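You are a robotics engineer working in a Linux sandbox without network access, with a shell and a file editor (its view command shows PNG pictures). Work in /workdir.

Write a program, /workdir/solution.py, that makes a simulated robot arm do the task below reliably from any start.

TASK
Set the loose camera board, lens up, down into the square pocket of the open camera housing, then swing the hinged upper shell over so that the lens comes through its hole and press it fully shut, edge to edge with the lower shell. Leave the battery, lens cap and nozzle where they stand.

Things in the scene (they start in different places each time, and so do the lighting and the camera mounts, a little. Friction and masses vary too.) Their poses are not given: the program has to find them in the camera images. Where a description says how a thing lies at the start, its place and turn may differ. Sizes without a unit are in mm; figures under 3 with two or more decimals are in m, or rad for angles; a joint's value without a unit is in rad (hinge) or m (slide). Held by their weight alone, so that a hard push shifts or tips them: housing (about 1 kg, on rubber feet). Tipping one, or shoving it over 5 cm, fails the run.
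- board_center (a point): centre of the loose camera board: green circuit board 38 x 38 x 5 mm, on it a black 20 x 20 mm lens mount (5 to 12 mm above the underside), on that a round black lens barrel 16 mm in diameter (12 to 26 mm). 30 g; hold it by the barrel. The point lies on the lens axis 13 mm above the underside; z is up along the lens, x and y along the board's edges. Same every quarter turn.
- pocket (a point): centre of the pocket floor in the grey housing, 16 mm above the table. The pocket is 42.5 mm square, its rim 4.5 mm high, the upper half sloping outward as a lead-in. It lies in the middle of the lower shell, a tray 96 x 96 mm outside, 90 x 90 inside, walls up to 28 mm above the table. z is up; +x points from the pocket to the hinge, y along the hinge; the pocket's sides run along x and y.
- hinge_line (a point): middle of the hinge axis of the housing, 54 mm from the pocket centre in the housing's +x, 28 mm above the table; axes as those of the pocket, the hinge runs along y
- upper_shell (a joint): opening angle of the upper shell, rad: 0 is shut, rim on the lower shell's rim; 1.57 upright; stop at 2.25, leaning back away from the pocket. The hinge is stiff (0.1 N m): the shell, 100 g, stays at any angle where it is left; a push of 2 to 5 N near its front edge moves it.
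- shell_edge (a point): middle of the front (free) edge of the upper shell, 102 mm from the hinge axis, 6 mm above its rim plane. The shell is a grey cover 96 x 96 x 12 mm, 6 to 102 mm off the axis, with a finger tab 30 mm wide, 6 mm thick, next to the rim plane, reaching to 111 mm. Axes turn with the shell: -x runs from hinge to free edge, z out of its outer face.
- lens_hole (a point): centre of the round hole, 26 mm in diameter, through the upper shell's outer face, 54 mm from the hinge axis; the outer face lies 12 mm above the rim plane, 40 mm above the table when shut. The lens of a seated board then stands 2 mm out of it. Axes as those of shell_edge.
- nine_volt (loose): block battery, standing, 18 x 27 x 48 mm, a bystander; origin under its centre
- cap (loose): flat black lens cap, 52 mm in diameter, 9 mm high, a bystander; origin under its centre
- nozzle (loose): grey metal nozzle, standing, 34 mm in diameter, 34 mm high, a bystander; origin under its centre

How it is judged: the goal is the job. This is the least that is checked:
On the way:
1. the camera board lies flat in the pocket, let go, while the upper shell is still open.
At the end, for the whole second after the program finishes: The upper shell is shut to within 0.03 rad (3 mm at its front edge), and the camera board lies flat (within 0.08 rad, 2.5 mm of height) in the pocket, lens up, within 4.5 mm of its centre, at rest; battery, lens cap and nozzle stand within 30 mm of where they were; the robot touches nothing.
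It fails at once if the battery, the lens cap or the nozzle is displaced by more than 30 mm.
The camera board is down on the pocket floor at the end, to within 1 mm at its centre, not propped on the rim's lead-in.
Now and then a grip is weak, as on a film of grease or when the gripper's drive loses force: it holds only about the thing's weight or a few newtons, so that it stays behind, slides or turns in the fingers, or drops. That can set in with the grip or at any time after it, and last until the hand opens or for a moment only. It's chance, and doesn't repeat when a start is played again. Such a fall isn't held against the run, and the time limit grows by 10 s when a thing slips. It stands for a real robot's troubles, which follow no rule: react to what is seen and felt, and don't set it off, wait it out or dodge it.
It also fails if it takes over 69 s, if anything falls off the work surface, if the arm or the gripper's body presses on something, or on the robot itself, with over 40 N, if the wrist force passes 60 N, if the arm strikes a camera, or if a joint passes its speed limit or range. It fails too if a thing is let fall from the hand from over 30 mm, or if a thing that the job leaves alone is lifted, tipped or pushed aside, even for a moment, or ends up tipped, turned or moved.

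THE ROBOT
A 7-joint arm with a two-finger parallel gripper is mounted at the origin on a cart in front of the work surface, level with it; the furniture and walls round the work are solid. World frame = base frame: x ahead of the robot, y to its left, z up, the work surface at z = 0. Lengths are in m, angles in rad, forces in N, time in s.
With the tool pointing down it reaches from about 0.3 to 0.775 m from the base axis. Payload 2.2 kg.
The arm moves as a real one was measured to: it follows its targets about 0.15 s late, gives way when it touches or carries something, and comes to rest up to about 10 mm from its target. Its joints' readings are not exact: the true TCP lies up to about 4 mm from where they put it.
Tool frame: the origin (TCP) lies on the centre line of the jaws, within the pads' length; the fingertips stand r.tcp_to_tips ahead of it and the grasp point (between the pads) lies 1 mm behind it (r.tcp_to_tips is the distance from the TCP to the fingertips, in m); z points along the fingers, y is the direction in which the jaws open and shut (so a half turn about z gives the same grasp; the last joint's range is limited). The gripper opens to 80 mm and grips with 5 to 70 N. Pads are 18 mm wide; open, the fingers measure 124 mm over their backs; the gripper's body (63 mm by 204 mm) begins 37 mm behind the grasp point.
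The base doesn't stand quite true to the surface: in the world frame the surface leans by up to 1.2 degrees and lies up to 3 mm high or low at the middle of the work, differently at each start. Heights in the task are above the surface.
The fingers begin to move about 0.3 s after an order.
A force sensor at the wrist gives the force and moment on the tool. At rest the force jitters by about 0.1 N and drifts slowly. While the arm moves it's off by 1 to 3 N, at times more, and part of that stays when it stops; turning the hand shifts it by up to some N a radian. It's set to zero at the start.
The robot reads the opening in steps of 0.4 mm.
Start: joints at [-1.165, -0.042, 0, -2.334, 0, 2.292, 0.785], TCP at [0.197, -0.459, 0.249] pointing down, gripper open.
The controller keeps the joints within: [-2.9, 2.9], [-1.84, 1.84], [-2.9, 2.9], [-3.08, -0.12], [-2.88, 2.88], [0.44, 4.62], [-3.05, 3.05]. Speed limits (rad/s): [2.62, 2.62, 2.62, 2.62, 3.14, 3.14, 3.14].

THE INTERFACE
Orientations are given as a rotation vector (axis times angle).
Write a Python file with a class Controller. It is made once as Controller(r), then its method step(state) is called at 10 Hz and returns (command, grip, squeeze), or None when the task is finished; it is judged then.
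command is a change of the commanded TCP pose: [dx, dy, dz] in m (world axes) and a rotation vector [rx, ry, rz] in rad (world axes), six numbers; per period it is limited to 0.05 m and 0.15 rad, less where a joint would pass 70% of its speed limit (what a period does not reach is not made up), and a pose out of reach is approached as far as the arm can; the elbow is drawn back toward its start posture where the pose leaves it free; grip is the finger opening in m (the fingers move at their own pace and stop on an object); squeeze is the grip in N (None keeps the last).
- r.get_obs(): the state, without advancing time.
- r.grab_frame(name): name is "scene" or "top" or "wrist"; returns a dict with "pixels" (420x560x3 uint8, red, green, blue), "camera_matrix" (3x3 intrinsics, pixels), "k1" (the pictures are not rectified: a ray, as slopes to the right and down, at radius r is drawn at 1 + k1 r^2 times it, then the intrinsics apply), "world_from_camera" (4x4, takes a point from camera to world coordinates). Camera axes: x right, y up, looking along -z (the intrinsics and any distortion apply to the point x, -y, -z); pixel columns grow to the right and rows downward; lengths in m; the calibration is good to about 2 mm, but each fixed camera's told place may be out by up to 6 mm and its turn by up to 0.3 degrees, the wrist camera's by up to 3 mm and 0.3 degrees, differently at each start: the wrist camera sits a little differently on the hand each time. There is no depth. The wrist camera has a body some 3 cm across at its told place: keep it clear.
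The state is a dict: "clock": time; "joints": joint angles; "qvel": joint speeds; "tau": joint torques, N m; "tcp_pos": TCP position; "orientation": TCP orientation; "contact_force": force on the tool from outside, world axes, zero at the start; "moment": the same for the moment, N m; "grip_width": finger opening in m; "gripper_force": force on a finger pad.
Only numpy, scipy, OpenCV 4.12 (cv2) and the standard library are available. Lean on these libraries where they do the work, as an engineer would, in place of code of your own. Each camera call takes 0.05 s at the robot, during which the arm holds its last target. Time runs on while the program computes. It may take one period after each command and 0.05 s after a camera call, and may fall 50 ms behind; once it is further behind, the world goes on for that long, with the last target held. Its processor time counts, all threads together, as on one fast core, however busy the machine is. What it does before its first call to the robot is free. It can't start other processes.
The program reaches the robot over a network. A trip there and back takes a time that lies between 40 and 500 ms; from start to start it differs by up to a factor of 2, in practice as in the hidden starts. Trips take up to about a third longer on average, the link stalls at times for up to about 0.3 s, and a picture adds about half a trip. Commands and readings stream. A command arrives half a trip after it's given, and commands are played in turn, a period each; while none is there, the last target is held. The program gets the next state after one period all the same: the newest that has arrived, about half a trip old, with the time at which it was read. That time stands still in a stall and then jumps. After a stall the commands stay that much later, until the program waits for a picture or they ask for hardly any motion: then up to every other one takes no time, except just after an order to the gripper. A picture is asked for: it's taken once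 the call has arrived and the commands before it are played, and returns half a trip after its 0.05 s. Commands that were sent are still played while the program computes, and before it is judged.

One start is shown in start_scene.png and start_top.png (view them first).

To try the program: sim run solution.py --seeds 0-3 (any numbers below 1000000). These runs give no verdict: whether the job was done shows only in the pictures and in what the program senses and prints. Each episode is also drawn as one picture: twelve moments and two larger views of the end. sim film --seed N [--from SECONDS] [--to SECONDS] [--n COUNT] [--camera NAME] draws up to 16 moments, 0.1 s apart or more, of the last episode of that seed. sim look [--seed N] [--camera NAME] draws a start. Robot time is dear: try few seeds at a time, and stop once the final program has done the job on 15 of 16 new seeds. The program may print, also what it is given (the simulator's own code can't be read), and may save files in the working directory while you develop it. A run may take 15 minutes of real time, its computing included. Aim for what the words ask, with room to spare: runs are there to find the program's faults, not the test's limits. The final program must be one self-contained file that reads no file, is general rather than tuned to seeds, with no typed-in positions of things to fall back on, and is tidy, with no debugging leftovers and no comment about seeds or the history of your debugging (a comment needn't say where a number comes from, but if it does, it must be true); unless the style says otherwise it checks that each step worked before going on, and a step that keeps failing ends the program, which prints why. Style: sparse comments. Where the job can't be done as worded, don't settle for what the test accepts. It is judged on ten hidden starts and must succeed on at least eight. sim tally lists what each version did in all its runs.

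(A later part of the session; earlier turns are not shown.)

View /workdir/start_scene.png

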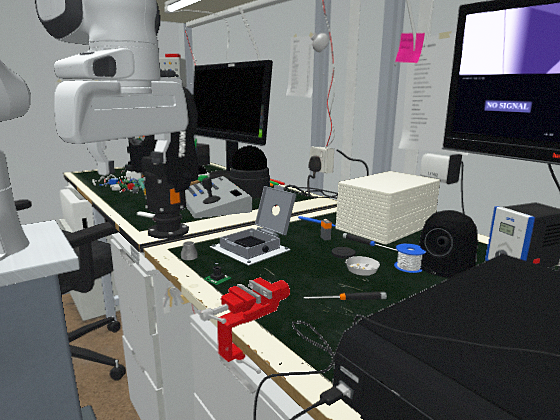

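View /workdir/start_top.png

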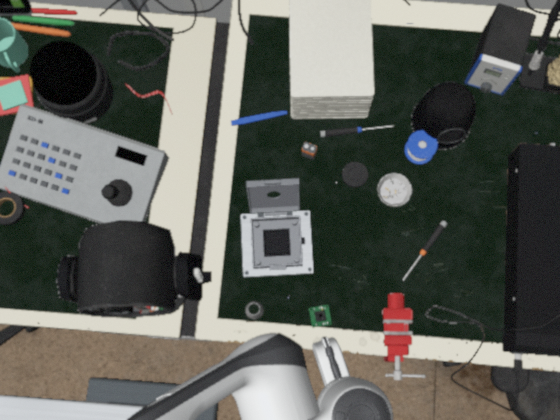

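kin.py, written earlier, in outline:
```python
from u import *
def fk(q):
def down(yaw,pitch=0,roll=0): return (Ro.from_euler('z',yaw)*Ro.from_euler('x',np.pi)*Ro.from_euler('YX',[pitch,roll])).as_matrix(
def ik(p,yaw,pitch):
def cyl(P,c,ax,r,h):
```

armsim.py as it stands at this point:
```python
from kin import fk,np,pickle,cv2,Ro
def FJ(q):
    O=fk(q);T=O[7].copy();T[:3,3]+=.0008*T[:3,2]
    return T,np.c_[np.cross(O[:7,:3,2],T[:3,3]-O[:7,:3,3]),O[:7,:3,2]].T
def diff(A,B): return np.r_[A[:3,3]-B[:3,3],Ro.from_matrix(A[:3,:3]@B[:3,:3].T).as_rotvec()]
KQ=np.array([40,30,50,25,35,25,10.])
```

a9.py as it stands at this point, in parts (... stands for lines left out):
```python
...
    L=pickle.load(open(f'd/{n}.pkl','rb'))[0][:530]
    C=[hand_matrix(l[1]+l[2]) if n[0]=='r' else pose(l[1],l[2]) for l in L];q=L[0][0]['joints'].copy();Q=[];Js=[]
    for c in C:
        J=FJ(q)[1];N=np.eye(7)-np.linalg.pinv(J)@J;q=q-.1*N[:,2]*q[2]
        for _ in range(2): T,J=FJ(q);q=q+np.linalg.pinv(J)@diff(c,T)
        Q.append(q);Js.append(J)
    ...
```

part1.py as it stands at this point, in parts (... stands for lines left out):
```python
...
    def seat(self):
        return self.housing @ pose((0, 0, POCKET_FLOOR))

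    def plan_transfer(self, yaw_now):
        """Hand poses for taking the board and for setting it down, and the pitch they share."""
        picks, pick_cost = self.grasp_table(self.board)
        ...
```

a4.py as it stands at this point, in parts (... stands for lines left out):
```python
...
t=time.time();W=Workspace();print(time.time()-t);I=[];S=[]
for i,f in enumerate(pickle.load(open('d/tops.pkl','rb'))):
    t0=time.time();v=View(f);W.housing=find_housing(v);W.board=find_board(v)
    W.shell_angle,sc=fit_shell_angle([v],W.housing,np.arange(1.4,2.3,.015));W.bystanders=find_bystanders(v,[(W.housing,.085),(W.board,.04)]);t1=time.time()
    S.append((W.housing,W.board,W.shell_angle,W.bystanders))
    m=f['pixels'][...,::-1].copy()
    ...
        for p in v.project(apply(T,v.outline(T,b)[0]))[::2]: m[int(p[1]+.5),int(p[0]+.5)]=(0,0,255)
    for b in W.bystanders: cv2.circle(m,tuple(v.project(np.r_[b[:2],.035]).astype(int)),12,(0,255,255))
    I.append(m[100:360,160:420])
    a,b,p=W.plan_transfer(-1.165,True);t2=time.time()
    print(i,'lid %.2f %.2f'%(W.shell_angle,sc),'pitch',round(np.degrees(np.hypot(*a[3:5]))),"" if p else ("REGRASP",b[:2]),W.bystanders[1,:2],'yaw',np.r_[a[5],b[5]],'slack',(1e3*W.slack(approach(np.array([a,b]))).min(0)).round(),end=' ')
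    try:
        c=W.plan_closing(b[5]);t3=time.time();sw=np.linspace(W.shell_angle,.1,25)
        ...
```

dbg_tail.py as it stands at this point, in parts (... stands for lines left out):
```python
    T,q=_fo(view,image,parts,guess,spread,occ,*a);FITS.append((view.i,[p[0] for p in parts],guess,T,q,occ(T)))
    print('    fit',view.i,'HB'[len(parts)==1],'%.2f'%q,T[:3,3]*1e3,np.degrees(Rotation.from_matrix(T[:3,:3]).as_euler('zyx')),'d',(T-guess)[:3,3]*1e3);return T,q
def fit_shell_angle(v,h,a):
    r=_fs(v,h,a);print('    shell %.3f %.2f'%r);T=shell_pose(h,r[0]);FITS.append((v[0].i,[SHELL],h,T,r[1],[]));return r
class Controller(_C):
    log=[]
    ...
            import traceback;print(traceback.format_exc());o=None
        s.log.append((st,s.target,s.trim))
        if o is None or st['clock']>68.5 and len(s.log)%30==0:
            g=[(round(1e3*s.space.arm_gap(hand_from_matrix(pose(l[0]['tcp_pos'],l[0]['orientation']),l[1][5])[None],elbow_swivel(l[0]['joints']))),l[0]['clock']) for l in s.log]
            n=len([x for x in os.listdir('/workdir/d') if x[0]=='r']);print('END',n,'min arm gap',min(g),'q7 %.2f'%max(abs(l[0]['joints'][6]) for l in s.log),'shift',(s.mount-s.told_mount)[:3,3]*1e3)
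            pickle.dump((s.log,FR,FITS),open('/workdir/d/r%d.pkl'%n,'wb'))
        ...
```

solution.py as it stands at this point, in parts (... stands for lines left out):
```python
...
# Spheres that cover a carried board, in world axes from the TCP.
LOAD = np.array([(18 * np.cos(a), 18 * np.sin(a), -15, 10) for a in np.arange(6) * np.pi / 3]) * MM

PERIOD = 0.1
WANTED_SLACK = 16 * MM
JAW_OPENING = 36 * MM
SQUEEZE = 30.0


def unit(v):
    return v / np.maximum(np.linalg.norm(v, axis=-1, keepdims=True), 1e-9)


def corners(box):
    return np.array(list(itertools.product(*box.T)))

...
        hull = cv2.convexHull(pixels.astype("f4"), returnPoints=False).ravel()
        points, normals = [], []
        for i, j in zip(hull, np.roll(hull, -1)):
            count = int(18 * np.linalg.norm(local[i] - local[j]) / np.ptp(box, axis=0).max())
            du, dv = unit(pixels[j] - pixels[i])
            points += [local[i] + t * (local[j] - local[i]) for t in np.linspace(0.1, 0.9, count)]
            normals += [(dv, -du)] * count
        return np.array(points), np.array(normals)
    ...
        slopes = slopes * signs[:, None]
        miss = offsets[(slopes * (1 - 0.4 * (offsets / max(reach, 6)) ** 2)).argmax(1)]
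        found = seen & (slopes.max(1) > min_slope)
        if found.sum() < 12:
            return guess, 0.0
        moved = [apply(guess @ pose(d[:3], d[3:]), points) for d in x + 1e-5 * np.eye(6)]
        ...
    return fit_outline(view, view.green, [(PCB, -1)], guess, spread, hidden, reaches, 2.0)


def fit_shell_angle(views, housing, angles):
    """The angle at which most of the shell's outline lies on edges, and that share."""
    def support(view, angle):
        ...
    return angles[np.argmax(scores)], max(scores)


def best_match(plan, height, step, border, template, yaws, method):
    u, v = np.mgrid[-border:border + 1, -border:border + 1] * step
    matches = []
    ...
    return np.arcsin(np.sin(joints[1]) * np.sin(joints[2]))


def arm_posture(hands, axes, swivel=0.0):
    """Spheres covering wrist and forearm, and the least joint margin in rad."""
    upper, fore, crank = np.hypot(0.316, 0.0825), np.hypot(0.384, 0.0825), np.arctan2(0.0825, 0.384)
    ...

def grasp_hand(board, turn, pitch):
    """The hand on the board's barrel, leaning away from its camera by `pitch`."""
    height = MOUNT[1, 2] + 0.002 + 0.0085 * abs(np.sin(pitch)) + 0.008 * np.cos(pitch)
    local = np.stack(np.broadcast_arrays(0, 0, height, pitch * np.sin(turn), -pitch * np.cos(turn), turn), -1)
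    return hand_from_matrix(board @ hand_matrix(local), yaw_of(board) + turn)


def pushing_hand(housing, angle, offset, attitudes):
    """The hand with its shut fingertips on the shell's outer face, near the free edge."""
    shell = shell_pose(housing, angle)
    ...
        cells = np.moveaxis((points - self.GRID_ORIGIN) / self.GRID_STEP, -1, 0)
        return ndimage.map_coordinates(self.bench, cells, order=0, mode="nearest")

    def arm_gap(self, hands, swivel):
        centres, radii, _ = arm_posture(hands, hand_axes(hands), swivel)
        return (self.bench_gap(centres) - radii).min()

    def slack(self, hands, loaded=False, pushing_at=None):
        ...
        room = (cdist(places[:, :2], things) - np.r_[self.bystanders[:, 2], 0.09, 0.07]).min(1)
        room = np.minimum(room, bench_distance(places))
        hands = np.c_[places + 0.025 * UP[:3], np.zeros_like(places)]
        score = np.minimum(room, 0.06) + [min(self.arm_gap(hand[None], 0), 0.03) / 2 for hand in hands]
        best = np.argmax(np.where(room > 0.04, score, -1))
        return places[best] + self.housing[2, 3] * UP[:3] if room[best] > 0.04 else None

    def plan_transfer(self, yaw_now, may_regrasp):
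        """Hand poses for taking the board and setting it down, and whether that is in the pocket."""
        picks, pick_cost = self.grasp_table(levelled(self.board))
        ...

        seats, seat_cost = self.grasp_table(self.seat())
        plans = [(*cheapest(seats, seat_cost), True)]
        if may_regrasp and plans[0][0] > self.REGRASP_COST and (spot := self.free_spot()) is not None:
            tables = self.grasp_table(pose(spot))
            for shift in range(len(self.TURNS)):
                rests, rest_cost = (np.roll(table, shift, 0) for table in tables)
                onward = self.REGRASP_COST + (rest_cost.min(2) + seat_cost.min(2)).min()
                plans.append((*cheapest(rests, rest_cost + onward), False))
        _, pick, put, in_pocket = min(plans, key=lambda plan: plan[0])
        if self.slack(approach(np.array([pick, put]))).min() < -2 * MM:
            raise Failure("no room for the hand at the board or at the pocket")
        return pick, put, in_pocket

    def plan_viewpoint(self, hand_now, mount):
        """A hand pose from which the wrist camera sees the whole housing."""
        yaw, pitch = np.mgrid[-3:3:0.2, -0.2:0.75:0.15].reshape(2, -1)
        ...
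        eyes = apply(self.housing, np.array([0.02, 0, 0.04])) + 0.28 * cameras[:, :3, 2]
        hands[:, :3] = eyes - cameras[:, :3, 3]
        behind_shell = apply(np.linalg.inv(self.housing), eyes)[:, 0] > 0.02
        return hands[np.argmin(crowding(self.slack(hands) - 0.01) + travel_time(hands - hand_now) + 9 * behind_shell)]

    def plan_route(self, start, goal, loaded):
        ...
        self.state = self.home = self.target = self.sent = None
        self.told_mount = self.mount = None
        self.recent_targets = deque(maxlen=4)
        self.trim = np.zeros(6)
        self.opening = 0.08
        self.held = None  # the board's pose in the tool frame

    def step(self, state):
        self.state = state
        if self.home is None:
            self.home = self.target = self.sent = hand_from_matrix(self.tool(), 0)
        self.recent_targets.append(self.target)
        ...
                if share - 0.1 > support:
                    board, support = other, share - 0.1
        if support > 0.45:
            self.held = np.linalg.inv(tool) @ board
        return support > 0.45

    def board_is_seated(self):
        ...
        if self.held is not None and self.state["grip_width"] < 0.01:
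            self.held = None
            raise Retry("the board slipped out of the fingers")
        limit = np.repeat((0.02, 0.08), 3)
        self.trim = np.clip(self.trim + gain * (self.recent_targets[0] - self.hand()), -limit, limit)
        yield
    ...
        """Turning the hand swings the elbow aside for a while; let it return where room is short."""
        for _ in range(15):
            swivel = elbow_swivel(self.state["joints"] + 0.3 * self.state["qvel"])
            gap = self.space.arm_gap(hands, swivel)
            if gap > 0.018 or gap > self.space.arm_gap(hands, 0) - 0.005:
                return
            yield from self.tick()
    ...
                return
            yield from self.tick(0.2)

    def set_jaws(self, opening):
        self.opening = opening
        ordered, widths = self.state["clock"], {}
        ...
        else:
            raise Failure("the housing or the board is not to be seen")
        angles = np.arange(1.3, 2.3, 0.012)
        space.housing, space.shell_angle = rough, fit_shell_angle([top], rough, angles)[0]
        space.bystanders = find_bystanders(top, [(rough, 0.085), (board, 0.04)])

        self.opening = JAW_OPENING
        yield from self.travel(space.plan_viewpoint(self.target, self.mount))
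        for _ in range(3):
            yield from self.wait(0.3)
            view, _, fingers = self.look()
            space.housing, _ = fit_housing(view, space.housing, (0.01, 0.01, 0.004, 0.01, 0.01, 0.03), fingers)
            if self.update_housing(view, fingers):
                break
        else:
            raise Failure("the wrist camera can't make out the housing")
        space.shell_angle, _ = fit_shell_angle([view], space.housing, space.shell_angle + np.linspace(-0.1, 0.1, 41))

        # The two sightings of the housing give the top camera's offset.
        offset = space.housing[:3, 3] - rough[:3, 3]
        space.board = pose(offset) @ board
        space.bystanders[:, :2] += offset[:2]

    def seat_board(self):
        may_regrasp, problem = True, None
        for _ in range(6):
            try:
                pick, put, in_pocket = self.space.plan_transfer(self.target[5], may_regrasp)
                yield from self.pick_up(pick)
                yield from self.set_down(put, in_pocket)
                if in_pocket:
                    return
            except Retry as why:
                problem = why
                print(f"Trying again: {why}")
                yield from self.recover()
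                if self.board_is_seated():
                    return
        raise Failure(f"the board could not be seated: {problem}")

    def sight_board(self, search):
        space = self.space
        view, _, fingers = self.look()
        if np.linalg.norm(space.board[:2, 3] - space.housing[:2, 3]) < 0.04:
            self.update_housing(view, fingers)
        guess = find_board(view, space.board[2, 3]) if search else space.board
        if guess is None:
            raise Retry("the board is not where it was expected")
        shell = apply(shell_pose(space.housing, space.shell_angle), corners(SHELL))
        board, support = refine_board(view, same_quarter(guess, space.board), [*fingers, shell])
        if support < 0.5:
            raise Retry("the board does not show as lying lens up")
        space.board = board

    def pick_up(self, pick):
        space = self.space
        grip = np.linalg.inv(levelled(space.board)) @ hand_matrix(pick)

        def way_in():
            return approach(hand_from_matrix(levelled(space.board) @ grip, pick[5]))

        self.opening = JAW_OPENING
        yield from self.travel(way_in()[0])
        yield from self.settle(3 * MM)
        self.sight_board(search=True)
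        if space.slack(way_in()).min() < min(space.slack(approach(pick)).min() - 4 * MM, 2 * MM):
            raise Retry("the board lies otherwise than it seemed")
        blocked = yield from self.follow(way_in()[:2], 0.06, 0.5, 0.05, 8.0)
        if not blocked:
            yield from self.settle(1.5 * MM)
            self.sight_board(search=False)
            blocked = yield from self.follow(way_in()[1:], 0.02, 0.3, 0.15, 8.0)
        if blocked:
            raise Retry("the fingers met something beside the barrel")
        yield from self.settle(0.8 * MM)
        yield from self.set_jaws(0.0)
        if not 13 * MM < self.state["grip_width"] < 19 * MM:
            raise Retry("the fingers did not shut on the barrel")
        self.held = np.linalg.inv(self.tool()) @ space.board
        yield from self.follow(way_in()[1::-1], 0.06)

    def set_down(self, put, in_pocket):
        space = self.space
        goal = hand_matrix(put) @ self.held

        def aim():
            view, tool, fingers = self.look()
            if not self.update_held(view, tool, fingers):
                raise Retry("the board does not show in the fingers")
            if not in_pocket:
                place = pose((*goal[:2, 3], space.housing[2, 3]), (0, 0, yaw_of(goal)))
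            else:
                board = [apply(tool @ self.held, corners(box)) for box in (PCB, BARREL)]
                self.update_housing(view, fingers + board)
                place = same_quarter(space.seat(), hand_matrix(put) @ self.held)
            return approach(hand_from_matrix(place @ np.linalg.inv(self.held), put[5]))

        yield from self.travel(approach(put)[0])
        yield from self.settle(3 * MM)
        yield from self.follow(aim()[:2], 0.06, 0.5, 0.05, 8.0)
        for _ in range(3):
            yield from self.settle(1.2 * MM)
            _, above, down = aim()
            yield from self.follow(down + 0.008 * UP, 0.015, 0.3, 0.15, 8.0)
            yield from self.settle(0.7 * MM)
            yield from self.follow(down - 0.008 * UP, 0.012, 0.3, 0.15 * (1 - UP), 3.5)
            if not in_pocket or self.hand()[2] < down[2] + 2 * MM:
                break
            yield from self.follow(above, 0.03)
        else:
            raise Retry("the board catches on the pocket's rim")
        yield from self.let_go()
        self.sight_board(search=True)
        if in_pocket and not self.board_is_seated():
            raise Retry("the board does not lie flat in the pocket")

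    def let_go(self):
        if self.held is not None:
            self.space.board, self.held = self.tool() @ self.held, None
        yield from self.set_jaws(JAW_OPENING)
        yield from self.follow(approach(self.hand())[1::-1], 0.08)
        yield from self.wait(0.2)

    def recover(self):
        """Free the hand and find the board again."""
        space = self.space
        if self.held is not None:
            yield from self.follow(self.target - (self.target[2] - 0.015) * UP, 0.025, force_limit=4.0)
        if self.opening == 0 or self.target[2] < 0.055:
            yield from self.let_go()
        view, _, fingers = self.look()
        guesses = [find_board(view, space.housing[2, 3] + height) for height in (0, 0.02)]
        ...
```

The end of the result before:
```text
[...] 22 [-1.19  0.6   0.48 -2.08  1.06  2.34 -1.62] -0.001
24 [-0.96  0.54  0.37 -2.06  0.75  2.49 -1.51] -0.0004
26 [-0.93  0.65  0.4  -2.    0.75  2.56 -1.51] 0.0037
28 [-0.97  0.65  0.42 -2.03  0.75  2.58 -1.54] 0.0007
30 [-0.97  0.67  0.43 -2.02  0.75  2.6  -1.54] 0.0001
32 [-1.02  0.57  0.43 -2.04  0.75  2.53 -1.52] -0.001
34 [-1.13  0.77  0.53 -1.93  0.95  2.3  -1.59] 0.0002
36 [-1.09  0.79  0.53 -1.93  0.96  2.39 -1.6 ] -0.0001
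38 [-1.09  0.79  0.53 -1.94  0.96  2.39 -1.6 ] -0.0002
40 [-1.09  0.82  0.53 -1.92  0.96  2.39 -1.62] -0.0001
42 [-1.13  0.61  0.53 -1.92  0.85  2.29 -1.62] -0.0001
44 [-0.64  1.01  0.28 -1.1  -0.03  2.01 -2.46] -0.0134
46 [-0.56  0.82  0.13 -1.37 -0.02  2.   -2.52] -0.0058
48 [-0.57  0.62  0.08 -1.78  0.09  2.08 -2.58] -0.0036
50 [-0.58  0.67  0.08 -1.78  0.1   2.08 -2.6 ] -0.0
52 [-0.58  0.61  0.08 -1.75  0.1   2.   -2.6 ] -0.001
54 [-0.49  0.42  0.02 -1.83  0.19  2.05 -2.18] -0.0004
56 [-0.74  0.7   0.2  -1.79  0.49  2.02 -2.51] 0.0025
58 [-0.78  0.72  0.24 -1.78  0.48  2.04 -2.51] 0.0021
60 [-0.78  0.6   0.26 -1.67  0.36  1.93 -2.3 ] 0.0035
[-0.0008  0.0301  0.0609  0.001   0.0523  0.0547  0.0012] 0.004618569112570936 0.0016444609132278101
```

```bash
cd /workdir; sed -i 's/q=q-.1\*N\[:,2\]\*q\[2\]/q=q+.05*N@((Q0-q)*[0,1,1,1,1,1,0])/; 1a from kin import Q0' a9.py; OMP_NUM_THREADS=1 python3 a9.py
cat > a11.py <<'E'
from armsim import *
from kin import Q0
from solution import *
X=np.load('d/arm.npy');W=Workspace();G=[]
for s in pickle.load(open('d/S.pkl','rb'))[:14]:
    W.housing,W.board,W.shell_angle,W.bystanders=s;a,b,_=W.plan_transfer(0,False);q=Q0.copy()
    for h in np.linspace([.197,-.459,.249,0,0,-1.165],approach(a)[0],60):
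        T,J=FJ(q);P=np.linalg.pinv(J);q=q+P@diff(hand_matrix(h),T)+.1*(np.eye(7)-P@J)@((Q0-q)*[0,1,1,1,1,1,0])
    G.append((a,b,q))
def trial(a,b,q,lag,gs,gm,dead,ff,hov):
    qc=q.copy();qf=q.copy();q=q.copy();S=dict(t=approach(a)[0]);trim=np.zeros(6);H=[S['t']]*9;M=[q]*9;fs=np.zeros(7);n=0;last=S['t'];out=[]
    def tick(g):
        nonlocal qc,q,trim,fs,n,last;n+=1
        H.append(S['t']);Tm,Jm=FJ(M[-lag]);S['m']=hand_from_matrix(Tm,S['t'][5]);e=H[-5]-S['m'];e[3:]-=e[3:].clip(-dead,dead);trim=trim+g*e.clip(-np.repeat([.004,.03],3),np.repeat([.004,.03],3))
        h=S['t']+trim;P=np.linalg.pinv(Jm);dq=P@diff(hand_matrix(h),hand_matrix(last))+.05*(np.eye(7)-P@Jm)@((Q0-M[-lag])*[0,1,1,1,1,1,0])*0;last=h
        fs=np.clip(fs+dq/.001,-1,1);K=Jm.T*np.repeat(X[7:9],3)@Jm+np.diag(X[11:]);d=ff*Jm@np.linalg.solve(K,X[:7]*fs)
        C=hand_matrix(h);C[:3,3]+=d[:3];C[:3,:3]=Ro.from_rotvec(d[3:]).as_matrix()@C[:3,:3]
        J=FJ(qc)[1];P=np.linalg.pinv(J);qc=qc+.05*(np.eye(7)-P@J)@((Q0-qc)*[0,1,1,1,1,1,0])
        for _ in range(2): qc=qc+P@diff(C,FJ(qc)[0])
        K=J.T*np.repeat(X[7:9],3)@J+np.diag(X[11:]);A=K*(1+X[9])+X[10]*np.diag(KQ);r=K@(qc-q);d=0*q
        for _ in range(8):
            for j in range(7): t=r[j]-A[j]@d+A[j,j]*d[j];d[j]=np.sign(t)*max(abs(t)-X[j],0)/A[j,j]
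        q=q+d;M.append(q);out.append(hand_from_matrix(FJ(q)[0],b[5])-b)
    def go(w,v,tr,g):
        route=np.vstack([S['t'],w]);T=travel_time(route[1]-route[0],v,tr);c=np.arange(-.1,T+.3,.1)
        for h in ndimage.convolve1d(np.array([np.interp(c,[0,T],x) for x in route.T]).T,np.array([1,2,3,2,1])/9,axis=0,mode='nearest'): S['t']=h;tick(g)
    def settle(tol,zt):
        for k in range(20):
            e=abs(S['m']-S['t'])
            if k>=2 and e[:2].max()<tol and e[2]<zt: break
            tick(gs*(k>=2))
    A_=approach(b);go(A_[0],.22,1.1,0);settle(.004,.004);[tick(0) for _ in range(3)];go(A_[1],.06,.5,0);settle(.0015,.003);[tick(0) for _ in range(3)];e1=out[-1]
    if hov: go(b+hov*UP,.015,.3,gm*(1-UP));settle(.0008,1)
    k=len(out);go(b-.008*UP,.012,.3,gm*(1-UP));o=np.array(out[k:]);e=o[abs(o[:,2]-.003).argmin()]
    return n/10,1e3*np.linalg.norm(e1[:3]),1e3*np.linalg.norm(e[:2]),1e3*abs(e[3:]).max()
for p in[(.2,.15,0,0,.008),(.12,.12,.01,0,0),(.12,.12,.01,0,.006),(.2,.2,.01,0,.006),(.12,.12,.005,.5,0),(.12,.12,.005,.8,0),(.12,.12,.005,.8,.007),(.18,.18,.005,.6,.007)]:
  for lag in (2,3):
    R=np.array([trial(*g,lag,*p) for g in G]);print(p,lag,R.mean(0).round(1),R.max(0).round(1))
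E
OMP_NUM_THREADS=1 python3 a11.py
```

```text
q3 rms 0.024081282262712143 0.1072852474023958
q3 rms 0.014509155820232728 0.07407081022356868
q3 rms 0.020131266622484895 0.15029251225025372
raw [ 2.9125  2.06    3.5861 13.5768  9.3081 10.5013]
[0.67, 0.36, 0.12, 0.2, 0.67, 0.39, 0.12, 183.36, 2.2, 0.55, 0.82, 65.13, 13.21, 27.02, 8.24, 34.58, 13.33, 6.53] [1.2896 1.2014 2.6617 3.4348 4.3399 3.6143]
(0.2, 0.15, 0, 0, 0.008) 2 [ 7.4 11.9  0.6  3.1] [ 8.7 12.9  1.1  6.6]
(0.2, 0.15, 0, 0, 0.008) 3 [ 7.7 11.   0.7  3.3] [ 8.8 12.1  1.7 10.1]
(0.12, 0.12, 0.01, 0, 0) 2 [ 6.8 12.9  0.7 10.5] [ 7.4 13.7  1.6 21.2]
(0.12, 0.12, 0.01, 0, 0) 3 [ 7.  12.5  0.6 10.8] [ 7.6 13.3  1.4 23.4]
(0.12, 0.12, 0.01, 0, 0.006) 2 [ 7.4 12.9  0.6 10.1] [ 8.  13.7  1.4 18.7]
(0.12, 0.12, 0.01, 0, 0.006) 3 [ 7.6 12.5  0.5 10. ] [ 8.9 13.3  1.1 19.2]
(0.2, 0.2, 0.01, 0, 0.006) 2 [ 7.2 12.2  0.4  9.2] [ 8.3 13.1  1.2 14.9]
(0.2, 0.2, 0.01, 0, 0.006) 3 [ 7.5 11.3  0.5  9.7] [ 8.5 12.2  1.2 15.6]
(0.12, 0.12, 0.005, 0.5, 0) 2 [ 6.4 12.7  0.5  7.2] [ 6.9 13.2  1.1 14.9]
(0.12, 0.12, 0.005, 0.5, 0) 3 [ 6.5 12.4  0.5  7.8] [ 7.1 13.2  1.1 19. ]
(0.12, 0.12, 0.005, 0.8, 0) 2 [ 6.1 12.3  0.5  6.1] [ 6.6 12.9  1.5 10.6]
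(0.12, 0.12, 0.005, 0.8, 0) 3 [ 6.3 12.   0.6  5.8] [ 6.9 12.6  1.8 15.4]
(0.12, 0.12, 0.005, 0.8, 0.007) 2 [ 6.7 12.3  0.4  6.5] [ 7.2 12.9  0.8 13.6]
(0.12, 0.12, 0.005, 0.8, 0.007) 3 [ 7.  12.   0.5  6.8] [ 7.5 12.6  0.8 16.8]
(0.18, 0.18, 0.005, 0.6, 0.007) 2 [ 6.8 12.3  0.4  6.6] [ 7.2 12.7  1.1 10.5]
(0.18, 0.18, 0.005, 0.6, 0.007) 3 [ 7.  11.8  0.5  6.1] [ 7.5 13.1  0.9 11.6]
```

```bash
cd /workdir; cat > edlib.py <<'E'
s=open('solution.py').read()
def rep(a,b):
    global s
    assert s.count(a)==1,(a,s.count(a)); s=s.replace(a,b)
def between(a,b,new):
    global s
    i=s.index(a);j=s.index(b,i) if b else len(s);s=s[:i]+new+s[j:]
def save(): open('solution.py','w').write(s)
E
cat > ed2.py <<'E'
from edlib import *
rep("count = int(18 * np.linalg.norm(local[i] - local[j]) / np.ptp(box, axis=0).max())","count = int(30 * np.linalg.norm(local[i] - local[j]) / np.ptp(box, axis=0).max())")
rep("np.linspace(0.1, 0.9, count)","np.linspace(0.07, 0.93, count)")
rep("if found.sum() < 12:","if found.sum() < 8:")
between("def arm_posture","    links = [",'''def solve_arm(head, tool, swivel):
    """Wrist centre, forearm axis, axis of joint 6 and joints 2, 3, 5, 6, for an elbow swung out by `swivel`."""
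    def corner(a, b, opposite):
        return np.arccos(np.clip((a ** 2 + b ** 2 - opposite ** 2) / (2 * a * b), -1, 1))
    upper, fore = np.hypot(UPPER_ARM, ELBOW_CRANK), np.hypot(FOREARM, ELBOW_CRANK)
    forearm = unit(head * (1, 1, 0)) - UP[:3]
    for _ in range(4):
        offset = unit(forearm - dot(forearm, tool) * tool)
        wrist = head - WRIST_CRANK * offset
        along = unit(wrist - SHOULDER)
        span, left = dot(along, wrist - SHOULDER), unit(np.cross(UP[:3], along))
        elbow = np.cross(along, left) * np.cos(swivel) - left * np.sin(swivel)
        bend = corner(fore, span, upper) + np.arctan2(ELBOW_CRANK, FOREARM)
        forearm = along * np.cos(bend) - elbow * np.sin(bend)
    rise = corner(upper, span, fore) + np.arctan2(ELBOW_CRANK, UPPER_ARM)
    axis3, axis4, axis6 = along * np.cos(rise) + elbow * np.sin(rise), np.cross(elbow, along), np.cross(offset, tool)
    return wrist, forearm, axis6, np.hstack([
        np.arccos(axis3[:, 2:].clip(-1, 1)),
        np.arctan2(axis4[:, 2:], np.maximum(np.cross(axis3, axis4)[:, 2:], 0.15)),
        np.arctan2(dot(np.cross(axis4, axis6), forearm), dot(axis4, axis6)),
        np.arccos(-dot(forearm, tool).clip(-1, 1))])


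def arm_posture(hands, axes, swivel=None):
    """Spheres covering wrist and forearm, and the least joint margin in rad."""
    tool = axes[:, :, 2]
    head = hands[:, :3] - TOOL_LENGTH * tool
    if swivel is None:
        # The elbow comes to rest where the middle joints are nearest their start.
        swivel = np.zeros((len(hands), 1))
        for _ in range(2):
            joints = solve_arm(head, tool, swivel)[3]
            rate = wrap(solve_arm(head, tool, swivel + 0.02)[3] - joints) / 0.02
            swivel += (dot(rate, REST_JOINTS - joints) / dot(rate, rate)).clip(-0.35, 0.35)
    wrist, forearm, side, joints = solve_arm(head, tool, swivel)
    level = lean_rotation(hands).apply(np.cross(tool, side), inverse=True)
    q5, q6, q7 = joints[:, 2], joints[:, 3], np.pi / 4 + np.arctan2(level[:, 1], level[:, 0]) - hands[:, 5]
    stretch = 0.70 - np.linalg.norm(wrist - SHOULDER, axis=1)
    margin = np.minimum.reduce([1.8 - abs(q5), 3.0 - q6, q6 - 1.1, 2.92 - abs(q7), 8 * stretch])
''')
rep("def corners(box):",'''def dot(a, b):
    return np.einsum("...i,...i", a, b)[..., None]


def corners(box):''')
rep("return v / np.maximum(np.linalg.norm(v, axis=-1, keepdims=True), 1e-9)","return v / np.sqrt(dot(v, v) + 1e-18)")
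rep("PERIOD = 0.1\n",'''SHOULDER = np.array([0, 0, 0.333])
UPPER_ARM, FOREARM, ELBOW_CRANK, WRIST_CRANK, TOOL_LENGTH = 0.316, 0.384, 0.0825, 0.088, 0.211
REST_JOINTS = np.array([-0.042, 0, 0, 2.292])  # joints 2, 3, 5, 6

PERIOD = 0.1
TRIM_GAIN = 0.14
''')
rep("        return (self.bench_gap(centres) - radii).min()","        return (self.bench_gap(centres) - radii).min(1)")
rep("def arm_gap(self, hands, swivel):","def arm_gap(self, hands, swivel=None):")
rep("[min(self.arm_gap(hand[None], 0), 0.03) / 2 for hand in hands]","np.minimum(self.arm_gap(hands), 0.03) / 2")
rep("gap = self.space.arm_gap(hands, swivel)","gap = self.space.arm_gap(hands, swivel).min()")
rep("self.space.arm_gap(hands, 0) - 0.005","self.space.arm_gap(hands).min() - 0.005")
rep("MOUNT[1, 2] + 0.002 + 0.0085 * abs","MOUNT[1, 2] + 0.002 + 0.0095 * abs")
between("        limit = np.repeat((0.02","        yield\n",'''        error = self.recent_targets[0] - self.hand()
        error = np.r_[error[:3].clip(-0.004, 0.004), (error[3:] - error[3:].clip(-0.008, 0.008)).clip(-0.03, 0.03)]
        limit = np.repeat((0.02, 0.08), 3)
        self.trim = np.clip(self.trim + gain * self.fresh * error, -limit, limit)
''')
rep("        self.state = state\n","        self.fresh = self.state is None or state[\"clock\"] > self.state[\"clock\"]\n        self.state = state\n")
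rep("        self.trim = np.zeros(6)\n","        self.trim = np.zeros(6)\n        self.fresh = True\n")
between("    def settle","    def set_jaws",'''    def settle(self, across, upright):
        """Trim the hand's place until it is within these tolerances, for two seconds at most."""
        for k in range(20):
            error = abs(self.target - self.hand())
            still = k >= 2 and abs(self.state["qvel"]).max() < 0.12
            if still and error[:2].max() < across and error[2] < upright:
                return
            yield from self.tick(TRIM_GAIN * still)

''')
rep('''        self.opening = JAW_OPENING
        yield from self.travel(space.plan_viewpoint(self.target, self.mount))
        for _ in range(3):
            yield from self.wait(0.3)
''','''        self.opening, space.board = JAW_OPENING, board
        pick, _, _ = space.plan_transfer(self.target[5])
        yield from self.travel(space.plan_viewpoint(self.mount, self.target, pick))
        for _ in range(3):
            yield from self.wait(0.3)
''')
rep("        space.shell_angle, _ = fit_shell_angle([view], space.housing, space.shell_angle + np.linspace(-0.1, 0.1, 41))\n","")
rep("fit_shell_angle([top], rough, angles)[0]","fit_shell_angle(top, rough, angles)")
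between("def fit_shell_angle","def best_match",'''def fit_shell_angle(view, housing, angles):
    """The angle at which the shell's outline lies best on edges."""
    def support(angle):
        T = shell_pose(housing, angle)
        points, normals = view.outline(T, SHELL)
        pixels = view.project(apply(T, points))
        slopes = abs(edge_slopes(view.grey, pixels, normals, 2)[1])
        on_edge = slopes[:, slopes.shape[1] // 2] / (slopes.max(1) + 4)
        used = view.visible(pixels) & (points[:, 0] < -0.03)
        return on_edge[used].sum() / (used.sum() + 10)
    return max(angles, key=support)


''')
rep("def plan_transfer(self, yaw_now, may_regrasp):","def plan_transfer(self, yaw_now):")
rep("if may_regrasp and plans","if plans")
rep("""        _, pick, put, in_pocket = min(plans, key=lambda plan: plan[0])
        if self.slack(approach(np.array([pick, put]))).min() < -2 * MM:
            raise Failure("no room for the hand at the board or at the pocket")
        return pick, put, in_pocket
""","        return min(plans, key=lambda plan: plan[0])[1:]\n")
rep("def plan_viewpoint(self, hand_now, mount):","def plan_viewpoint(self, mount, before, after):")
rep("        return hands[np.argmin(crowding(self.slack(hands) - 0.01) + travel_time(hands - hand_now) + 9 * behind_shell)]","        detour = travel_time(hands - before) + travel_time(after - hands)\n        return hands[np.argmin(crowding(self.slack(hands) - 0.01) + detour + 9 * behind_shell)]")
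rep("        may_regrasp, problem = True, None\n","        problem = None\n")
rep("plan_transfer(self.target[5], may_regrasp)\n","""plan_transfer(self.target[5])
                if self.space.slack(approach(np.array([pick, put]))).min() < -2 * MM:
                    raise Failure("no room for the hand at the board or at the pocket")
""")
between("        self.opening = JAW_OPENING\n        yield from self.travel(way_in()[0])","    def let_go",'''        self.opening = JAW_OPENING
        yield from self.travel(way_in()[0])
        yield from self.settle(4 * MM, 4 * MM)
        self.sight_board(search=True)
        if self.too_tight(way_in(), pick):
            raise Retry("the board lies otherwise than it seemed")
        if (yield from self.follow(way_in()[:2], 0.07, 0.5, force_limit=8.0)):
            raise Retry("the hand met something above the board")
        yield from self.settle(2 * MM, 2 * MM)
        self.sight_board(search=False)
        for rise in (0, 2 * MM, 4 * MM):
            if (yield from self.follow(way_in()[2] + rise * UP, 0.025, 0.3, TRIM_GAIN * (1 - UP), 8.0)):
                raise Retry("the fingers met something beside the barrel")
            yield from self.settle(1.5 * MM, 0.8 * MM)
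            yield from self.set_jaws(0.0)
            if self.state["grip_width"] < 17.5 * MM:
                break
            yield from self.set_jaws(JAW_OPENING)  # the pads caught the lens mount
        if not 13 * MM < self.state["grip_width"] < 17.5 * MM:
            raise Retry("the fingers did not shut on the barrel")
        self.held = centred_in_jaws(np.linalg.inv(self.tool()) @ space.board)
        yield from self.follow(way_in()[1::-1], 0.08)

    def too_tight(self, hands, planned):
        return self.space.slack(hands).min() < min(self.space.slack(approach(planned)).min() - 5 * MM, 0)

    def set_down(self, put, in_pocket):
        space = self.space
        goal = hand_matrix(put) @ self.held

        def aim():
            view, tool, fingers = self.look()
            self.update_held(view, tool, fingers)
            if in_pocket:
                board = [apply(tool @ self.held, corners(box)) for box in (PCB, BARREL)]
                self.update_housing(view, fingers + board)
                place = same_quarter(space.seat(), hand_matrix(put) @ self.held)
            else:
                place = pose((*goal[:2, 3], space.housing[2, 3]), (0, 0, yaw_of(hand_matrix(put) @ self.held)))
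            hands = approach(hand_from_matrix(place @ np.linalg.inv(self.held), put[5]))
            if in_pocket and self.too_tight(hands, put):
                raise Retry("the board has turned in the fingers")
            return hands

        yield from self.travel(approach(put)[0])
        yield from self.settle(4 * MM, 4 * MM)
        yield from self.follow(aim()[:2], 0.07, 0.5, force_limit=8.0)
        for _ in range(3):
            yield from self.settle(2 * MM, 2 * MM)
            _, above, down = aim()
            if in_pocket:
                yield from self.follow(down + 0.007 * UP, 0.02, 0.3, TRIM_GAIN * (1 - UP), 8.0)
                yield from self.settle(0.8 * MM, 3 * MM)
            yield from self.follow(down - 0.01 * UP, 0.014, 0.3, TRIM_GAIN * (1 - UP), 4.0)
            yield from self.wait(0.2)
            if not in_pocket or self.hand()[2] < down[2] + 2.2 * MM:
                break
            yield from self.follow(above, 0.03)
        yield from self.let_go()
        self.sight_board(search=True)
        if in_pocket and not self.board_is_seated():
            raise Retry("the board does not lie flat in the pocket")

''')
rep("def pushing_hand",'''def centred_in_jaws(board):
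    """Where the shutting pads leave a board whose pose in the tool frame is given."""
    barrel, axis = apply(board, BARREL.mean(0)), board[:3, 2]
    return pose(barrel * (1, 0, 1), np.cross(axis, unit(axis * (1, 0, 1)))) @ pose(-barrel) @ board


def pushing_hand''')
rep("""            self.held = np.linalg.inv(tool) @ board
        return support > 0.45
""","            self.held = np.linalg.inv(tool) @ board\n")
rep("    def plan_viewpoint",'''    def plan_rest(self, held, hand_now):
        """A hand pose that stands the held board on the mat."""
        spot = self.free_spot()
        if spot is None:
            raise Failure("no free place to put the board down")
        tools = np.array([pose(spot, (0, 0, yaw)) for yaw in np.arange(0, 6.28, 0.1)]) @ np.linalg.inv(held)
        hands = hand_from_matrix(tools, 0)
        return hands[np.argmin(crowding(self.slack(approach(hands)).min(0)) + 0.3 * travel_time(hands - hand_now))]

    def plan_viewpoint''')
between("    def seat_board","    def sight_board",'''    def seat_board(self):
        problem = None
        for _ in range(6):
            try:
                if problem:
                    yield from self.recover()
                    if self.board_is_seated():
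                        return
                pick, put, in_pocket = self.space.plan_transfer(self.target[5])
                if self.space.slack(approach(np.array([pick, put]))).min() < -3 * MM:
                    raise Failure("no room for the hand at the board or at the pocket")
                yield from self.pick_up(pick)
                yield from self.set_down(put, in_pocket)
                if in_pocket:
                    return
                problem = None
            except Retry as why:
                problem = why
                print(f"Trying again: {why}")
        raise Failure(f"the board could not be seated: {problem or 'too many changes of grip'}")

''')
between("        if self.held is not None:\n            yield from self.follow(self.target - (","        view, _, fingers",'''        if self.target[2] < 0.06:
            if self.held is None:
                yield from self.set_jaws(JAW_OPENING)
            yield from self.back_off()
        if self.held is not None:
            yield from self.set_down(space.plan_rest(self.held, self.target), in_pocket=False)
            return
        self.opening = JAW_OPENING
        yield from self.wait(0.3)
''')
between("    def let_go","    def recover",'''    def back_off(self):
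        yield from self.follow(approach(self.hand())[1::-1], 0.09, force_limit=30.0)

''')
rep("        yield from self.let_go()\n",'''        space.board, self.held = self.tool() @ self.held, None
        yield from self.set_jaws(JAW_OPENING)
        yield from self.back_off()
        yield from self.wait(0.2)
''')
between("            yield from self.settle(3 * MM)\n            if not (yield",None,'''            yield from self.settle(4 * MM, 4 * MM)
            pressed = False
            if not (yield from self.follow(path[1:], 0.06, 0.5, force_limit=18.0)):
                shut = pushing_hand(space.housing, 0, 0, path[-1, 3:])
                pressed = yield from self.follow(self.target - 0.04 * UP, 0.02, force_limit=9.0)
                yield from self.wait(0.2)
                pressed &= self.hand()[2] < shut[2] + 4 * MM
            yield from self.back_off()
            space.shell_angle = 0.0 if pressed else min(space.shell_angle, shell_angle_under(space.housing, self.target))
            yield from self.travel(space.plan_viewpoint(self.mount, self.target, self.target))
            yield from self.wait(0.3)
            view, _, fingers = self.look()
            housing, _ = fit_outline(view, view.grey, [(PLATE, -1)], space.housing, (0.003,) * 6,
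                                     lambda T: fingers, (6, 4, 3), 5.0)
            space.shell_angle = fit_shell_angle(view, housing, np.arange(0, 2.3, 0.015))
            if pressed and space.shell_angle < 0.05:
                return
        raise Failure("the shell does not shut")
''')
rep("            space.shell_angle = 0.0 if pressed else min(space.shell_angle, shell_angle_under(space.housing, self.target))\n","")
rep("""            yield from self.back_off()
            yield from self.travel(space.plan_viewpoint(self.mount, self.target, self.target))""","""            x, _, z = apply(np.linalg.inv(shell_pose(space.housing, 0)), self.hand()[:3])
            space.shell_angle = np.arctan2(z, -x) - 0.27  # the angle that the fingers and the shell's depth take up
            yield from self.back_off()
            yield from self.travel(space.plan_viewpoint(self.mount, self.target, self.target))""")
save()
E
python3 ed2.py; sed -i 's/plan_transfer(-1.165,True)/plan_transfer(-1.165)/; s/W.shell_angle,sc=fit_shell_angle(\[v\]/sc=0;W.shell_angle=fit_shell_angle(v/; s/,W.bystanders\[1,:2\]//' a4.py
sed -i "s/print('    shell %.3f %.2f'%r);T=shell_pose(h,r\[0\]);FITS.append((v\[0\].i,\[SHELL\],h,T,r\[1\],\[\]))/print('    shell %.3f'%r);T=shell_pose(h,r);FITS.append((v.i,[SHELL],h,T,1,[]))/; s/elbow_swivel(l\[0\]\['joints'\])))/elbow_swivel(l[0]['joints'])).min())/" dbg_tail.py
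python3 -c "
from solution import *
from kin import fk
import pickle
L=pickle.load(open('d/r0.pkl','rb'))[0]
for k in range(0,600,40):
  st=L[k][0];h=hand_from_matrix(pose(st['tcp_pos'],st['orientation']),L[k][1][5])[None];A=hand_axes(h);O=fk(st['joints']);t=(O[4]@[0,.075,-.13,1])[:3]
  print(k,st['joints'][[1,2,4,5]],solve_arm(h[:,:3]-.211*A[:,:,2],A[:,:,2],elbow_swivel(st['joints']))[3],(1e3*(arm_posture(h,A)[0][0,4]-t)).round())
"; OMP_NUM_THREADS=1 python3 a4.py | sed 's/close \[[^]]*\] \[[^]]*\]/close/'
```

```text
0 [-0.0426  0.0001 -0.      2.2922] [[ 0.0423 -0.     -0.      2.2927]] [ 0. -0. -0.]
40 [0.3762 0.2711 0.2892 2.2309] [[0.3763 0.2694 0.2897 2.2312]] [7. 4. 0.]
80 [0.8616 0.4419 0.3376 1.7799] [[0.8594 0.4349 0.343  1.7789]] [20.  7.  1.]
120 [0.8534 0.3481 0.4274 1.8673] [[0.8516 0.3401 0.4337 1.8656]] [9. 3. 0.]
160 [0.6906 0.3922 0.7874 2.1659] [[0.69   0.3884 0.7904 2.1647]] [-2. -1. -0.]
200 [0.7218 0.4845 1.0858 2.3951] [[0.7196 0.4756 1.0961 2.3904]] [ 1. -0. -0.]
240 [0.5386 0.3835 0.7802 2.4814] [[0.5388 0.3821 0.7818 2.4813]] [1. 0. 0.]
280 [0.6472 0.4231 0.7541 2.5638] [[0.6464 0.4181 0.76   2.5622]] [1. 0. 0.]
320 [0.6018 0.4326 0.7528 2.5614] [[0.6017 0.43   0.7555 2.5608]] [2. 1. 0.]
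360 [0.7889 0.535  0.962  2.3904] [[0.7858 0.5254 0.9722 2.3854]] [3. 1. 1.]
400 [0.8159 0.5271 0.962  2.3904] [[0.812  0.5153 0.9747 2.3841]] [2. 1. 0.]
440 [0.9247 0.3443 0.0647 2.0541] [[0.925  0.3442 0.0644 2.0545]] [14. 11.  3.]
480 [0.6065 0.0893 0.0366 2.1484] [[0.6067 0.0892 0.0366 2.1488]] [ 4.  3. -0.]
520 [0.6741 0.0847 0.1046 2.0807] [[0.6743 0.0844 0.1049 2.0811]] [ 2.  2. -0.]
560 [0.6543 0.1894 0.4855 2.023 ] [[0.6544 0.1888 0.4859 2.0233]] [-4. -2. -0.]
0.9445850849151611
0 lid 2.10 0.00 pitch 55  yaw [1.48 0.79] slack [12. 12.] close 16 6 routes 42/2.3s/z0.25 19/0.8s/z0.08 15/2.0s/z0.15 cpu [0.17 0.11 0.24 0.3 ]
1 lid 1.82 0.00 pitch 15  yaw [1.83 1.  ] slack [ 3. 12.] close 16 15 routes 15/2.7s/z0.27 15/1.1s/z0.15 14/0.9s/z0.17 cpu [0.15 0.09 0.22 0.27]
2 lid 2.01 0.00 pitch 55  yaw [0.35 0.84] slack [21. 10.] close 21 9 routes 33/1.5s/z0.25 17/0.9s/z0.08 18/2.0s/z0.16 cpu [0.15 0.1  0.25 0.31]
3 lid 1.85 0.00 pitch 20  yaw [-1.92 -2.65] slack [17. 18.] close 15 15 routes 27/2.0s/z0.25 19/1.4s/z0.19 14/1.0s/z0.17 cpu [0.16 0.11 0.26 0.31]
4 lid 1.97 0.00 pitch 20  yaw [2.09 2.41] slack [20.  2.] close 19 8 routes 48/2.7s/z0.25 16/1.2s/z0.10 17/0.9s/z0.16 cpu [0.16 0.16 0.24 0.3 ]
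5 lid 2.12 0.00 pitch 30  yaw [-1.75 -2.51] slack [16. 22.] close 17 13 routes 16/1.9s/z0.25 17/1.7s/z0.16 17/1.9s/z0.18 cpu [0.15 0.1  0.25 0.34]
6 lid 1.85 0.00 pitch 40  yaw [-0.    0.96] slack [12.  6.] close 24 12 routes 22/1.8s/z0.25 17/1.0s/z0.09 17/1.3s/z0.17 cpu [0.16 0.11 0.26 0.32]
7 lid 1.95 0.00 pitch 30  yaw [1.22 0.59] slack [ 2. 11.] close 18 15 routes 8/3.1s/z0.33 10/1.4s/z0.18 17/1.1s/z0.16 cpu [0.15 0.16 0.25 0.33]
8 lid 1.97 0.00 pitch 30  yaw [1.48 1.07] slack [19. 17.] close 13 13 routes 36/2.2s/z0.25 21/0.8s/z0.09 12/1.0s/z0.16 cpu [0.17 0.11 0.23 0.29]
9 lid 1.82 0.00 pitch 45  yaw [0.35 1.15] slack [11. 15.] close 15 15 routes 19/2.3s/z0.25 20/1.6s/z0.18 14/1.1s/z0.17 cpu [0.16 0.1  0.23 0.29]
10 lid 2.10 0.00 pitch 50  yaw [0.52 0.8 ] slack [14. 10.] close 13 6 routes 46/1.6s/z0.25 22/0.8s/z0.08 12/2.1s/z0.15 cpu [0.15 0.11 0.27 0.32]
11 lid 2.00 0.00 pitch 20  yaw [1.05 2.29] slack [21.  3.] close 15 11 routes 57/1.9s/z0.25 12/1.4s/z0.10 12/1.3s/z0.18 cpu [0.15 0.1  0.24 0.34]
12 lid 2.07 0.00 pitch 35  yaw [1.48 0.3 ] slack [15. 19.] close 18 7 routes 21/3.1s/z0.27 21/1.5s/z0.11 18/1.2s/z0.16 cpu [0.15 0.11 0.26 0.35]
13 lid 2.12 0.00 pitch 30  yaw [1.48 0.35] slack [12. 19.] close 16 9 routes 23/3.0s/z0.25 21/1.6s/z0.12 14/1.4s/z0.15 cpu [0.18 0.11 0.27 0.34]
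14 lid 1.98 0.00 pitch 45  yaw [0.26 1.29] slack [ 5. 12.] close 18 12 routes 9/1.9s/z0.25 12/1.1s/z0.09 15/1.3s/z0.16 cpu [0.15 0.11 0.27 0.34]
15 lid 1.95 0.00 pitch 25  yaw [1.66 2.73] slack [17.  2.] close 23 10 routes 29/2.4s/z0.25 19/1.0s/z0.12 19/0.9s/z0.16 cpu [0.15 0.17 0.24 0.3 ]
16 lid 2.06 0.00 pitch 35  yaw [1.48 0.85] slack [11. 17.] close 17 10 routes 15/2.4s/z0.25 15/0.8s/z0.12 17/1.5s/z0.15 cpu [0.16 0.1  0.26 0.35]
17 lid 1.83 0.00 pitch 50  yaw [0.7  0.86] slack [22. 17.] close 18 12 routes 53/1.7s/z0.25 23/0.5s/z0.08 17/1.4s/z0.17 cpu [0.17 0.11 0.25 0.32]
18 lid 1.86 0.00 pitch 20  yaw [1.66 0.49] slack [7. 9.] close 19 14 routes 7/2.4s/z0.27 9/1.6s/z0.14 19/1.3s/z0.17 cpu [0.17 0.11 0.26 0.35]
19 lid 2.09 0.00 pitch 25 ('REGRASP', array([ 0.46, -0.5 ])) yaw [2.71 1.05] slack [ 6. 16.] close 13 13 routes 16/3.5s/z0.27 19/1.7s/z0.16 13/1.4s/z0.15 cpu [0.18 0.16 0.28 0.36]
20 lid 1.94 0.00 pitch 35  yaw [2.18 0.01] slack [11. 17.] close 22 9 routes 26/2.8s/z0.25 23/2.2s/z0.09 18/1.1s/z0.16 cpu [0.15 0.1  0.27 0.36]
21 lid 2.03 0.00 pitch 55  yaw [0.26 0.84] slack [22. 10.] close 12 9 routes 36/1.4s/z0.25 21/0.8s/z0.08 11/1.9s/z0.22 cpu [0.15 0.11 0.26 0.31]
22 lid 1.98 0.00 pitch 20  yaw [1.75 0.71] slack [ 2. 17.] close 12 7 routes 14/2.5s/z0.27 14/1.2s/z0.17 12/1.2s/z0.16 cpu [0.14 0.17 0.25 0.32]
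23 lid 1.95 0.00 pitch 50  yaw [0.   0.86] slack [14.  5.] close 14 11 routes 23/1.4s/z0.25 14/1.0s/z0.08 12/1.7s/z0.16 cpu [0.16 0.12 0.28 0.34]
24 lid 2.06 0.00 pitch 40  yaw [1.57 0.95] slack [11. 19.] close 17 11 routes 24/2.4s/z0.26 24/0.9s/z0.12 15/1.2s/z0.16 cpu [0.16 0.12 0.26 0.32]
25 lid 1.89 0.00 pitch 45  yaw [0.7  0.95] slack [12. 10.] close 16 12 routes 25/1.7s/z0.25 23/0.9s/z0.09 16/1.3s/z0.17 cpu [0.16 0.11 0.28 0.32]
26 lid 1.88 0.00 pitch 40  yaw [0.52 1.11] slack [18. 14.] close 14 13 routes 33/1.5s/z0.25 27/0.9s/z0.09 13/1.4s/z0.17 cpu [0.17 0.11 0.25 0.33]
27 lid 2.10 0.00 pitch 15 ('REGRASP', array([ 0.44, -0.48])) yaw [-0.61  0.52] slack [ 8. 15.] close 22 13 routes 23/2.0s/z0.25 20/1.4s/z0.15 19/1.0s/z0.15 cpu [0.18 0.19 0.28 0.33]
28 lid 1.91 0.00 pitch 20  yaw [0.09 2.46] slack [9. 1.] close 15 12 routes 22/1.2s/z0.25 2/2.1s/z0.12 14/0.9s/z0.16 cpu [0.16 0.17 0.25 0.35]
29 lid 1.89 0.00 pitch 20  yaw [2.79 2.63] slack [17.  0.] close 16 13 routes 17/3.3s/z0.25 15/1.3s/z0.10 15/0.9s/z0.16 cpu [0.15 0.18 0.25 0.32]
30 lid 2.00 0.00 pitch 50  yaw [1.05 0.84] slack [7. 7.] close 14 11 routes 7/2.0s/z0.25 7/0.9s/z0.08 8/1.9s/z0.17 cpu [0.16 0.19 0.28 0.41]
31 lid 1.92 0.00 pitch 35  yaw [ 1.75 -0.03] slack [13. 15.] close 19 14 routes 19/2.5s/z0.27 20/1.7s/z0.14 17/1.3s/z0.16 cpu [0.17 0.12 0.26 0.33]
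32 lid 1.95 0.00 pitch 25  yaw [-1.57 -2.66] slack [14. 20.] close 14 8 routes 20/1.4s/z0.25 20/1.1s/z0.11 13/2.2s/z0.22 cpu [0.15 0.12 0.27 0.36]
33 lid 1.95 0.00 pitch 40  yaw [0.79 0.78] slack [ 7. 16.] close 18 12 routes 23/2.1s/z0.25 22/1.6s/z0.17 17/1.5s/z0.16 cpu [0.18 0.11 0.26 0.35]
34 lid 2.10 0.00 pitch 25  yaw [-1.66 -2.17] slack [21. 17.] close 10 6 routes 47/1.1s/z0.25 22/0.7s/z0.09 9/1.9s/z0.21 cpu [0.15 0.12 0.26 0.34]
35 lid 2.06 0.00 pitch 20  yaw [-2.09 -2.14] slack [10. 21.] close 17 14 routes 11/2.2s/z0.25 11/1.3s/z0.17 17/2.0s/z0.17 cpu [0.16 0.11 0.26 0.35]
36 lid 1.86 0.00 pitch 45  yaw [0.17 0.97] slack [10. 10.] close 20 10 routes 24/1.3s/z0.25 16/1.0s/z0.09 15/1.4s/z0.17 cpu [0.17 0.12 0.27 0.33]
37 lid 1.85 0.00 pitch 30  yaw [0.52 0.93] slack [14. 21.] close 15 15 routes 24/2.0s/z0.27 20/1.4s/z0.18 13/1.0s/z0.17 cpu [0.16 0.12 0.27 0.32]
38 lid 1.95 0.00 pitch 40  yaw [1.57 1.05] slack [22. 14.] close 13 9 routes 31/2.4s/z0.25 22/0.7s/z0.09 13/1.3s/z0.16 cpu [0.17 0.12 0.27 0.33]
39 lid 2.03 0.00 pitch 25  yaw [1.31 0.03] slack [ 4. 13.] close 23 15 routes 17/2.1s/z0.27 13/1.7s/z0.17 12/1.1s/z0.16 cpu [0.16 0.11 0.28 0.32]
40 lid 2.04 0.00 pitch 30  yaw [1.4  0.65] slack [14. 13.] close 17 11 routes 24/2.4s/z0.27 22/1.0s/z0.14 14/1.2s/z0.16 cpu [0.18 0.12 0.27 0.35]
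41 lid 2.00 0.00 pitch 35  yaw [1.75 1.19] slack [22. 14.] close 10 10 routes 60/2.5s/z0.25 20/0.9s/z0.09 8/1.5s/z0.16 cpu [0.16 0.11 0.27 0.34]
42 lid 1.95 0.00 pitch 40  yaw [1.31 1.09] slack [22. 16.] close 12 9 routes 68/2.1s/z0.25 26/0.6s/z0.09 12/1.5s/z0.16 cpu [0.15 0.1  0.25 0.33]
43 lid 1.95 0.00 pitch 30  yaw [-1.83 -2.03] slack [21. 13.] close 14 8 routes 31/1.0s/z0.25 19/1.0s/z0.09 13/1.9s/z0.16 cpu [0.17 0.11 0.28 0.34]
44 lid 2.00 0.00 pitch 25  yaw [-2.53 -2.04] slack [21. 20.] close 15 12 routes 41/1.2s/z0.25 29/0.6s/z0.09 14/2.0s/z0.16 cpu [0.17 0.11 0.27 0.34]
45 lid 2.01 0.00 pitch 40  yaw [0.52 1.17] slack [22. 18.] close 9 10 routes 51/1.5s/z0.25 22/1.1s/z0.09 9/1.6s/z0.22 cpu [0.18 0.11 0.26 0.33]
46 lid 2.06 0.00 pitch 35  yaw [1.13 1.04] slack [22. 17.] close 8 5 routes 48/2.0s/z0.25 21/1.0s/z0.09 7/1.4s/z0.15 cpu [0.18 0.11 0.28 0.33]
47 lid 1.88 0.00 pitch 55  yaw [1.31 0.85] slack [15.  8.] close 19 12 routes 35/2.2s/z0.25 15/1.0s/z0.08 15/1.5s/z0.17 cpu [0.15 0.1  0.25 0.33]
48 lid 1.88 0.00 pitch 45  yaw [0.7  1.09] slack [12. 16.] close 16 13 routes 26/1.7s/z0.25 25/1.0s/z0.09 15/1.4s/z0.17 cpu [0.19 0.11 0.26 0.31]
49 lid 1.85 0.00 pitch 50  yaw [0.96 1.04] slack [14. 18.] close 16 14 routes 40/1.9s/z0.25 27/0.8s/z0.08 16/1.6s/z0.17 cpu [0.15 0.1  0.23 0.31]
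50 lid 1.88 0.00 pitch 35  yaw [1.05 1.2 ] slack [12. 11.] close 17 13 routes 30/1.9s/z0.25 17/1.2s/z0.09 17/1.6s/z0.17 cpu [0.14 0.1  0.25 0.3 ]
51 lid 1.97 0.00 pitch 10  yaw [-1.4  -2.82] slack [ 5. 18.] close 18 12 routes 13/1.7s/z0.25 13/1.4s/z0.17 16/2.2s/z0.16 cpu [0.15 0.1  0.23 0.29]
52 lid 2.09 0.00 pitch 15  yaw [-1.48 -2.79] slack [11. 13.] close 22 10 routes 22/1.8s/z0.25 15/1.5s/z0.18 15/2.3s/z0.16 cpu [0.14 0.1  0.21 0.26]
53 lid 1.89 0.00 pitch 15  yaw [1.92 0.03] slack [10. 17.] close 24 10 routes 22/2.6s/z0.25 22/1.7s/z0.18 21/0.9s/z0.17 cpu [0.15 0.11 0.26 0.32]
54 lid 2.09 0.00 pitch 40  yaw [0.79 1.1 ] slack [ 9. 13.] close 17 10 routes 26/2.0s/z0.25 15/1.4s/z0.15 16/1.6s/z0.15 cpu [0.15 0.1  0.26 0.29]
55 lid 1.97 0.00 pitch 30  yaw [-1.75 -2.55] slack [14. 22.] close 13 12 routes 16/2.0s/z0.25 17/1.3s/z0.13 11/1.1s/z0.16 cpu [0.14 0.1  0.22 0.28]
56 lid 1.89 0.00 pitch 35  yaw [0.17 1.03] slack [22. 14.] close 12 10 routes 24/1.3s/z0.25 22/1.0s/z0.09 11/1.2s/z0.17 cpu [0.14 0.09 0.22 0.28]
57 lid 1.92 0.00 pitch 50  yaw [1.05 0.93] slack [12. 14.] close 22 10 routes 30/2.0s/z0.25 25/0.9s/z0.08 21/1.5s/z0.22 cpu [0.14 0.1  0.22 0.28]
58 lid 2.07 0.00 pitch 35  yaw [1.4  0.13] slack [16. 18.] close 22 14 routes 22/2.9s/z0.25 19/1.9s/z0.13 20/1.2s/z0.16 cpu [0.12 0.08 0.21 0.28]
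59 lid 2.09 0.00 pitch 20 ('REGRASP', array([ 0.46, -0.5 ])) yaw [2.88 2.79] slack [ 2. 21.] close 13 10 routes 14/3.6s/z0.27 14/1.6s/z0.16 13/1.1s/z0.15 cpu [0.13 0.13 0.23 0.29]
```

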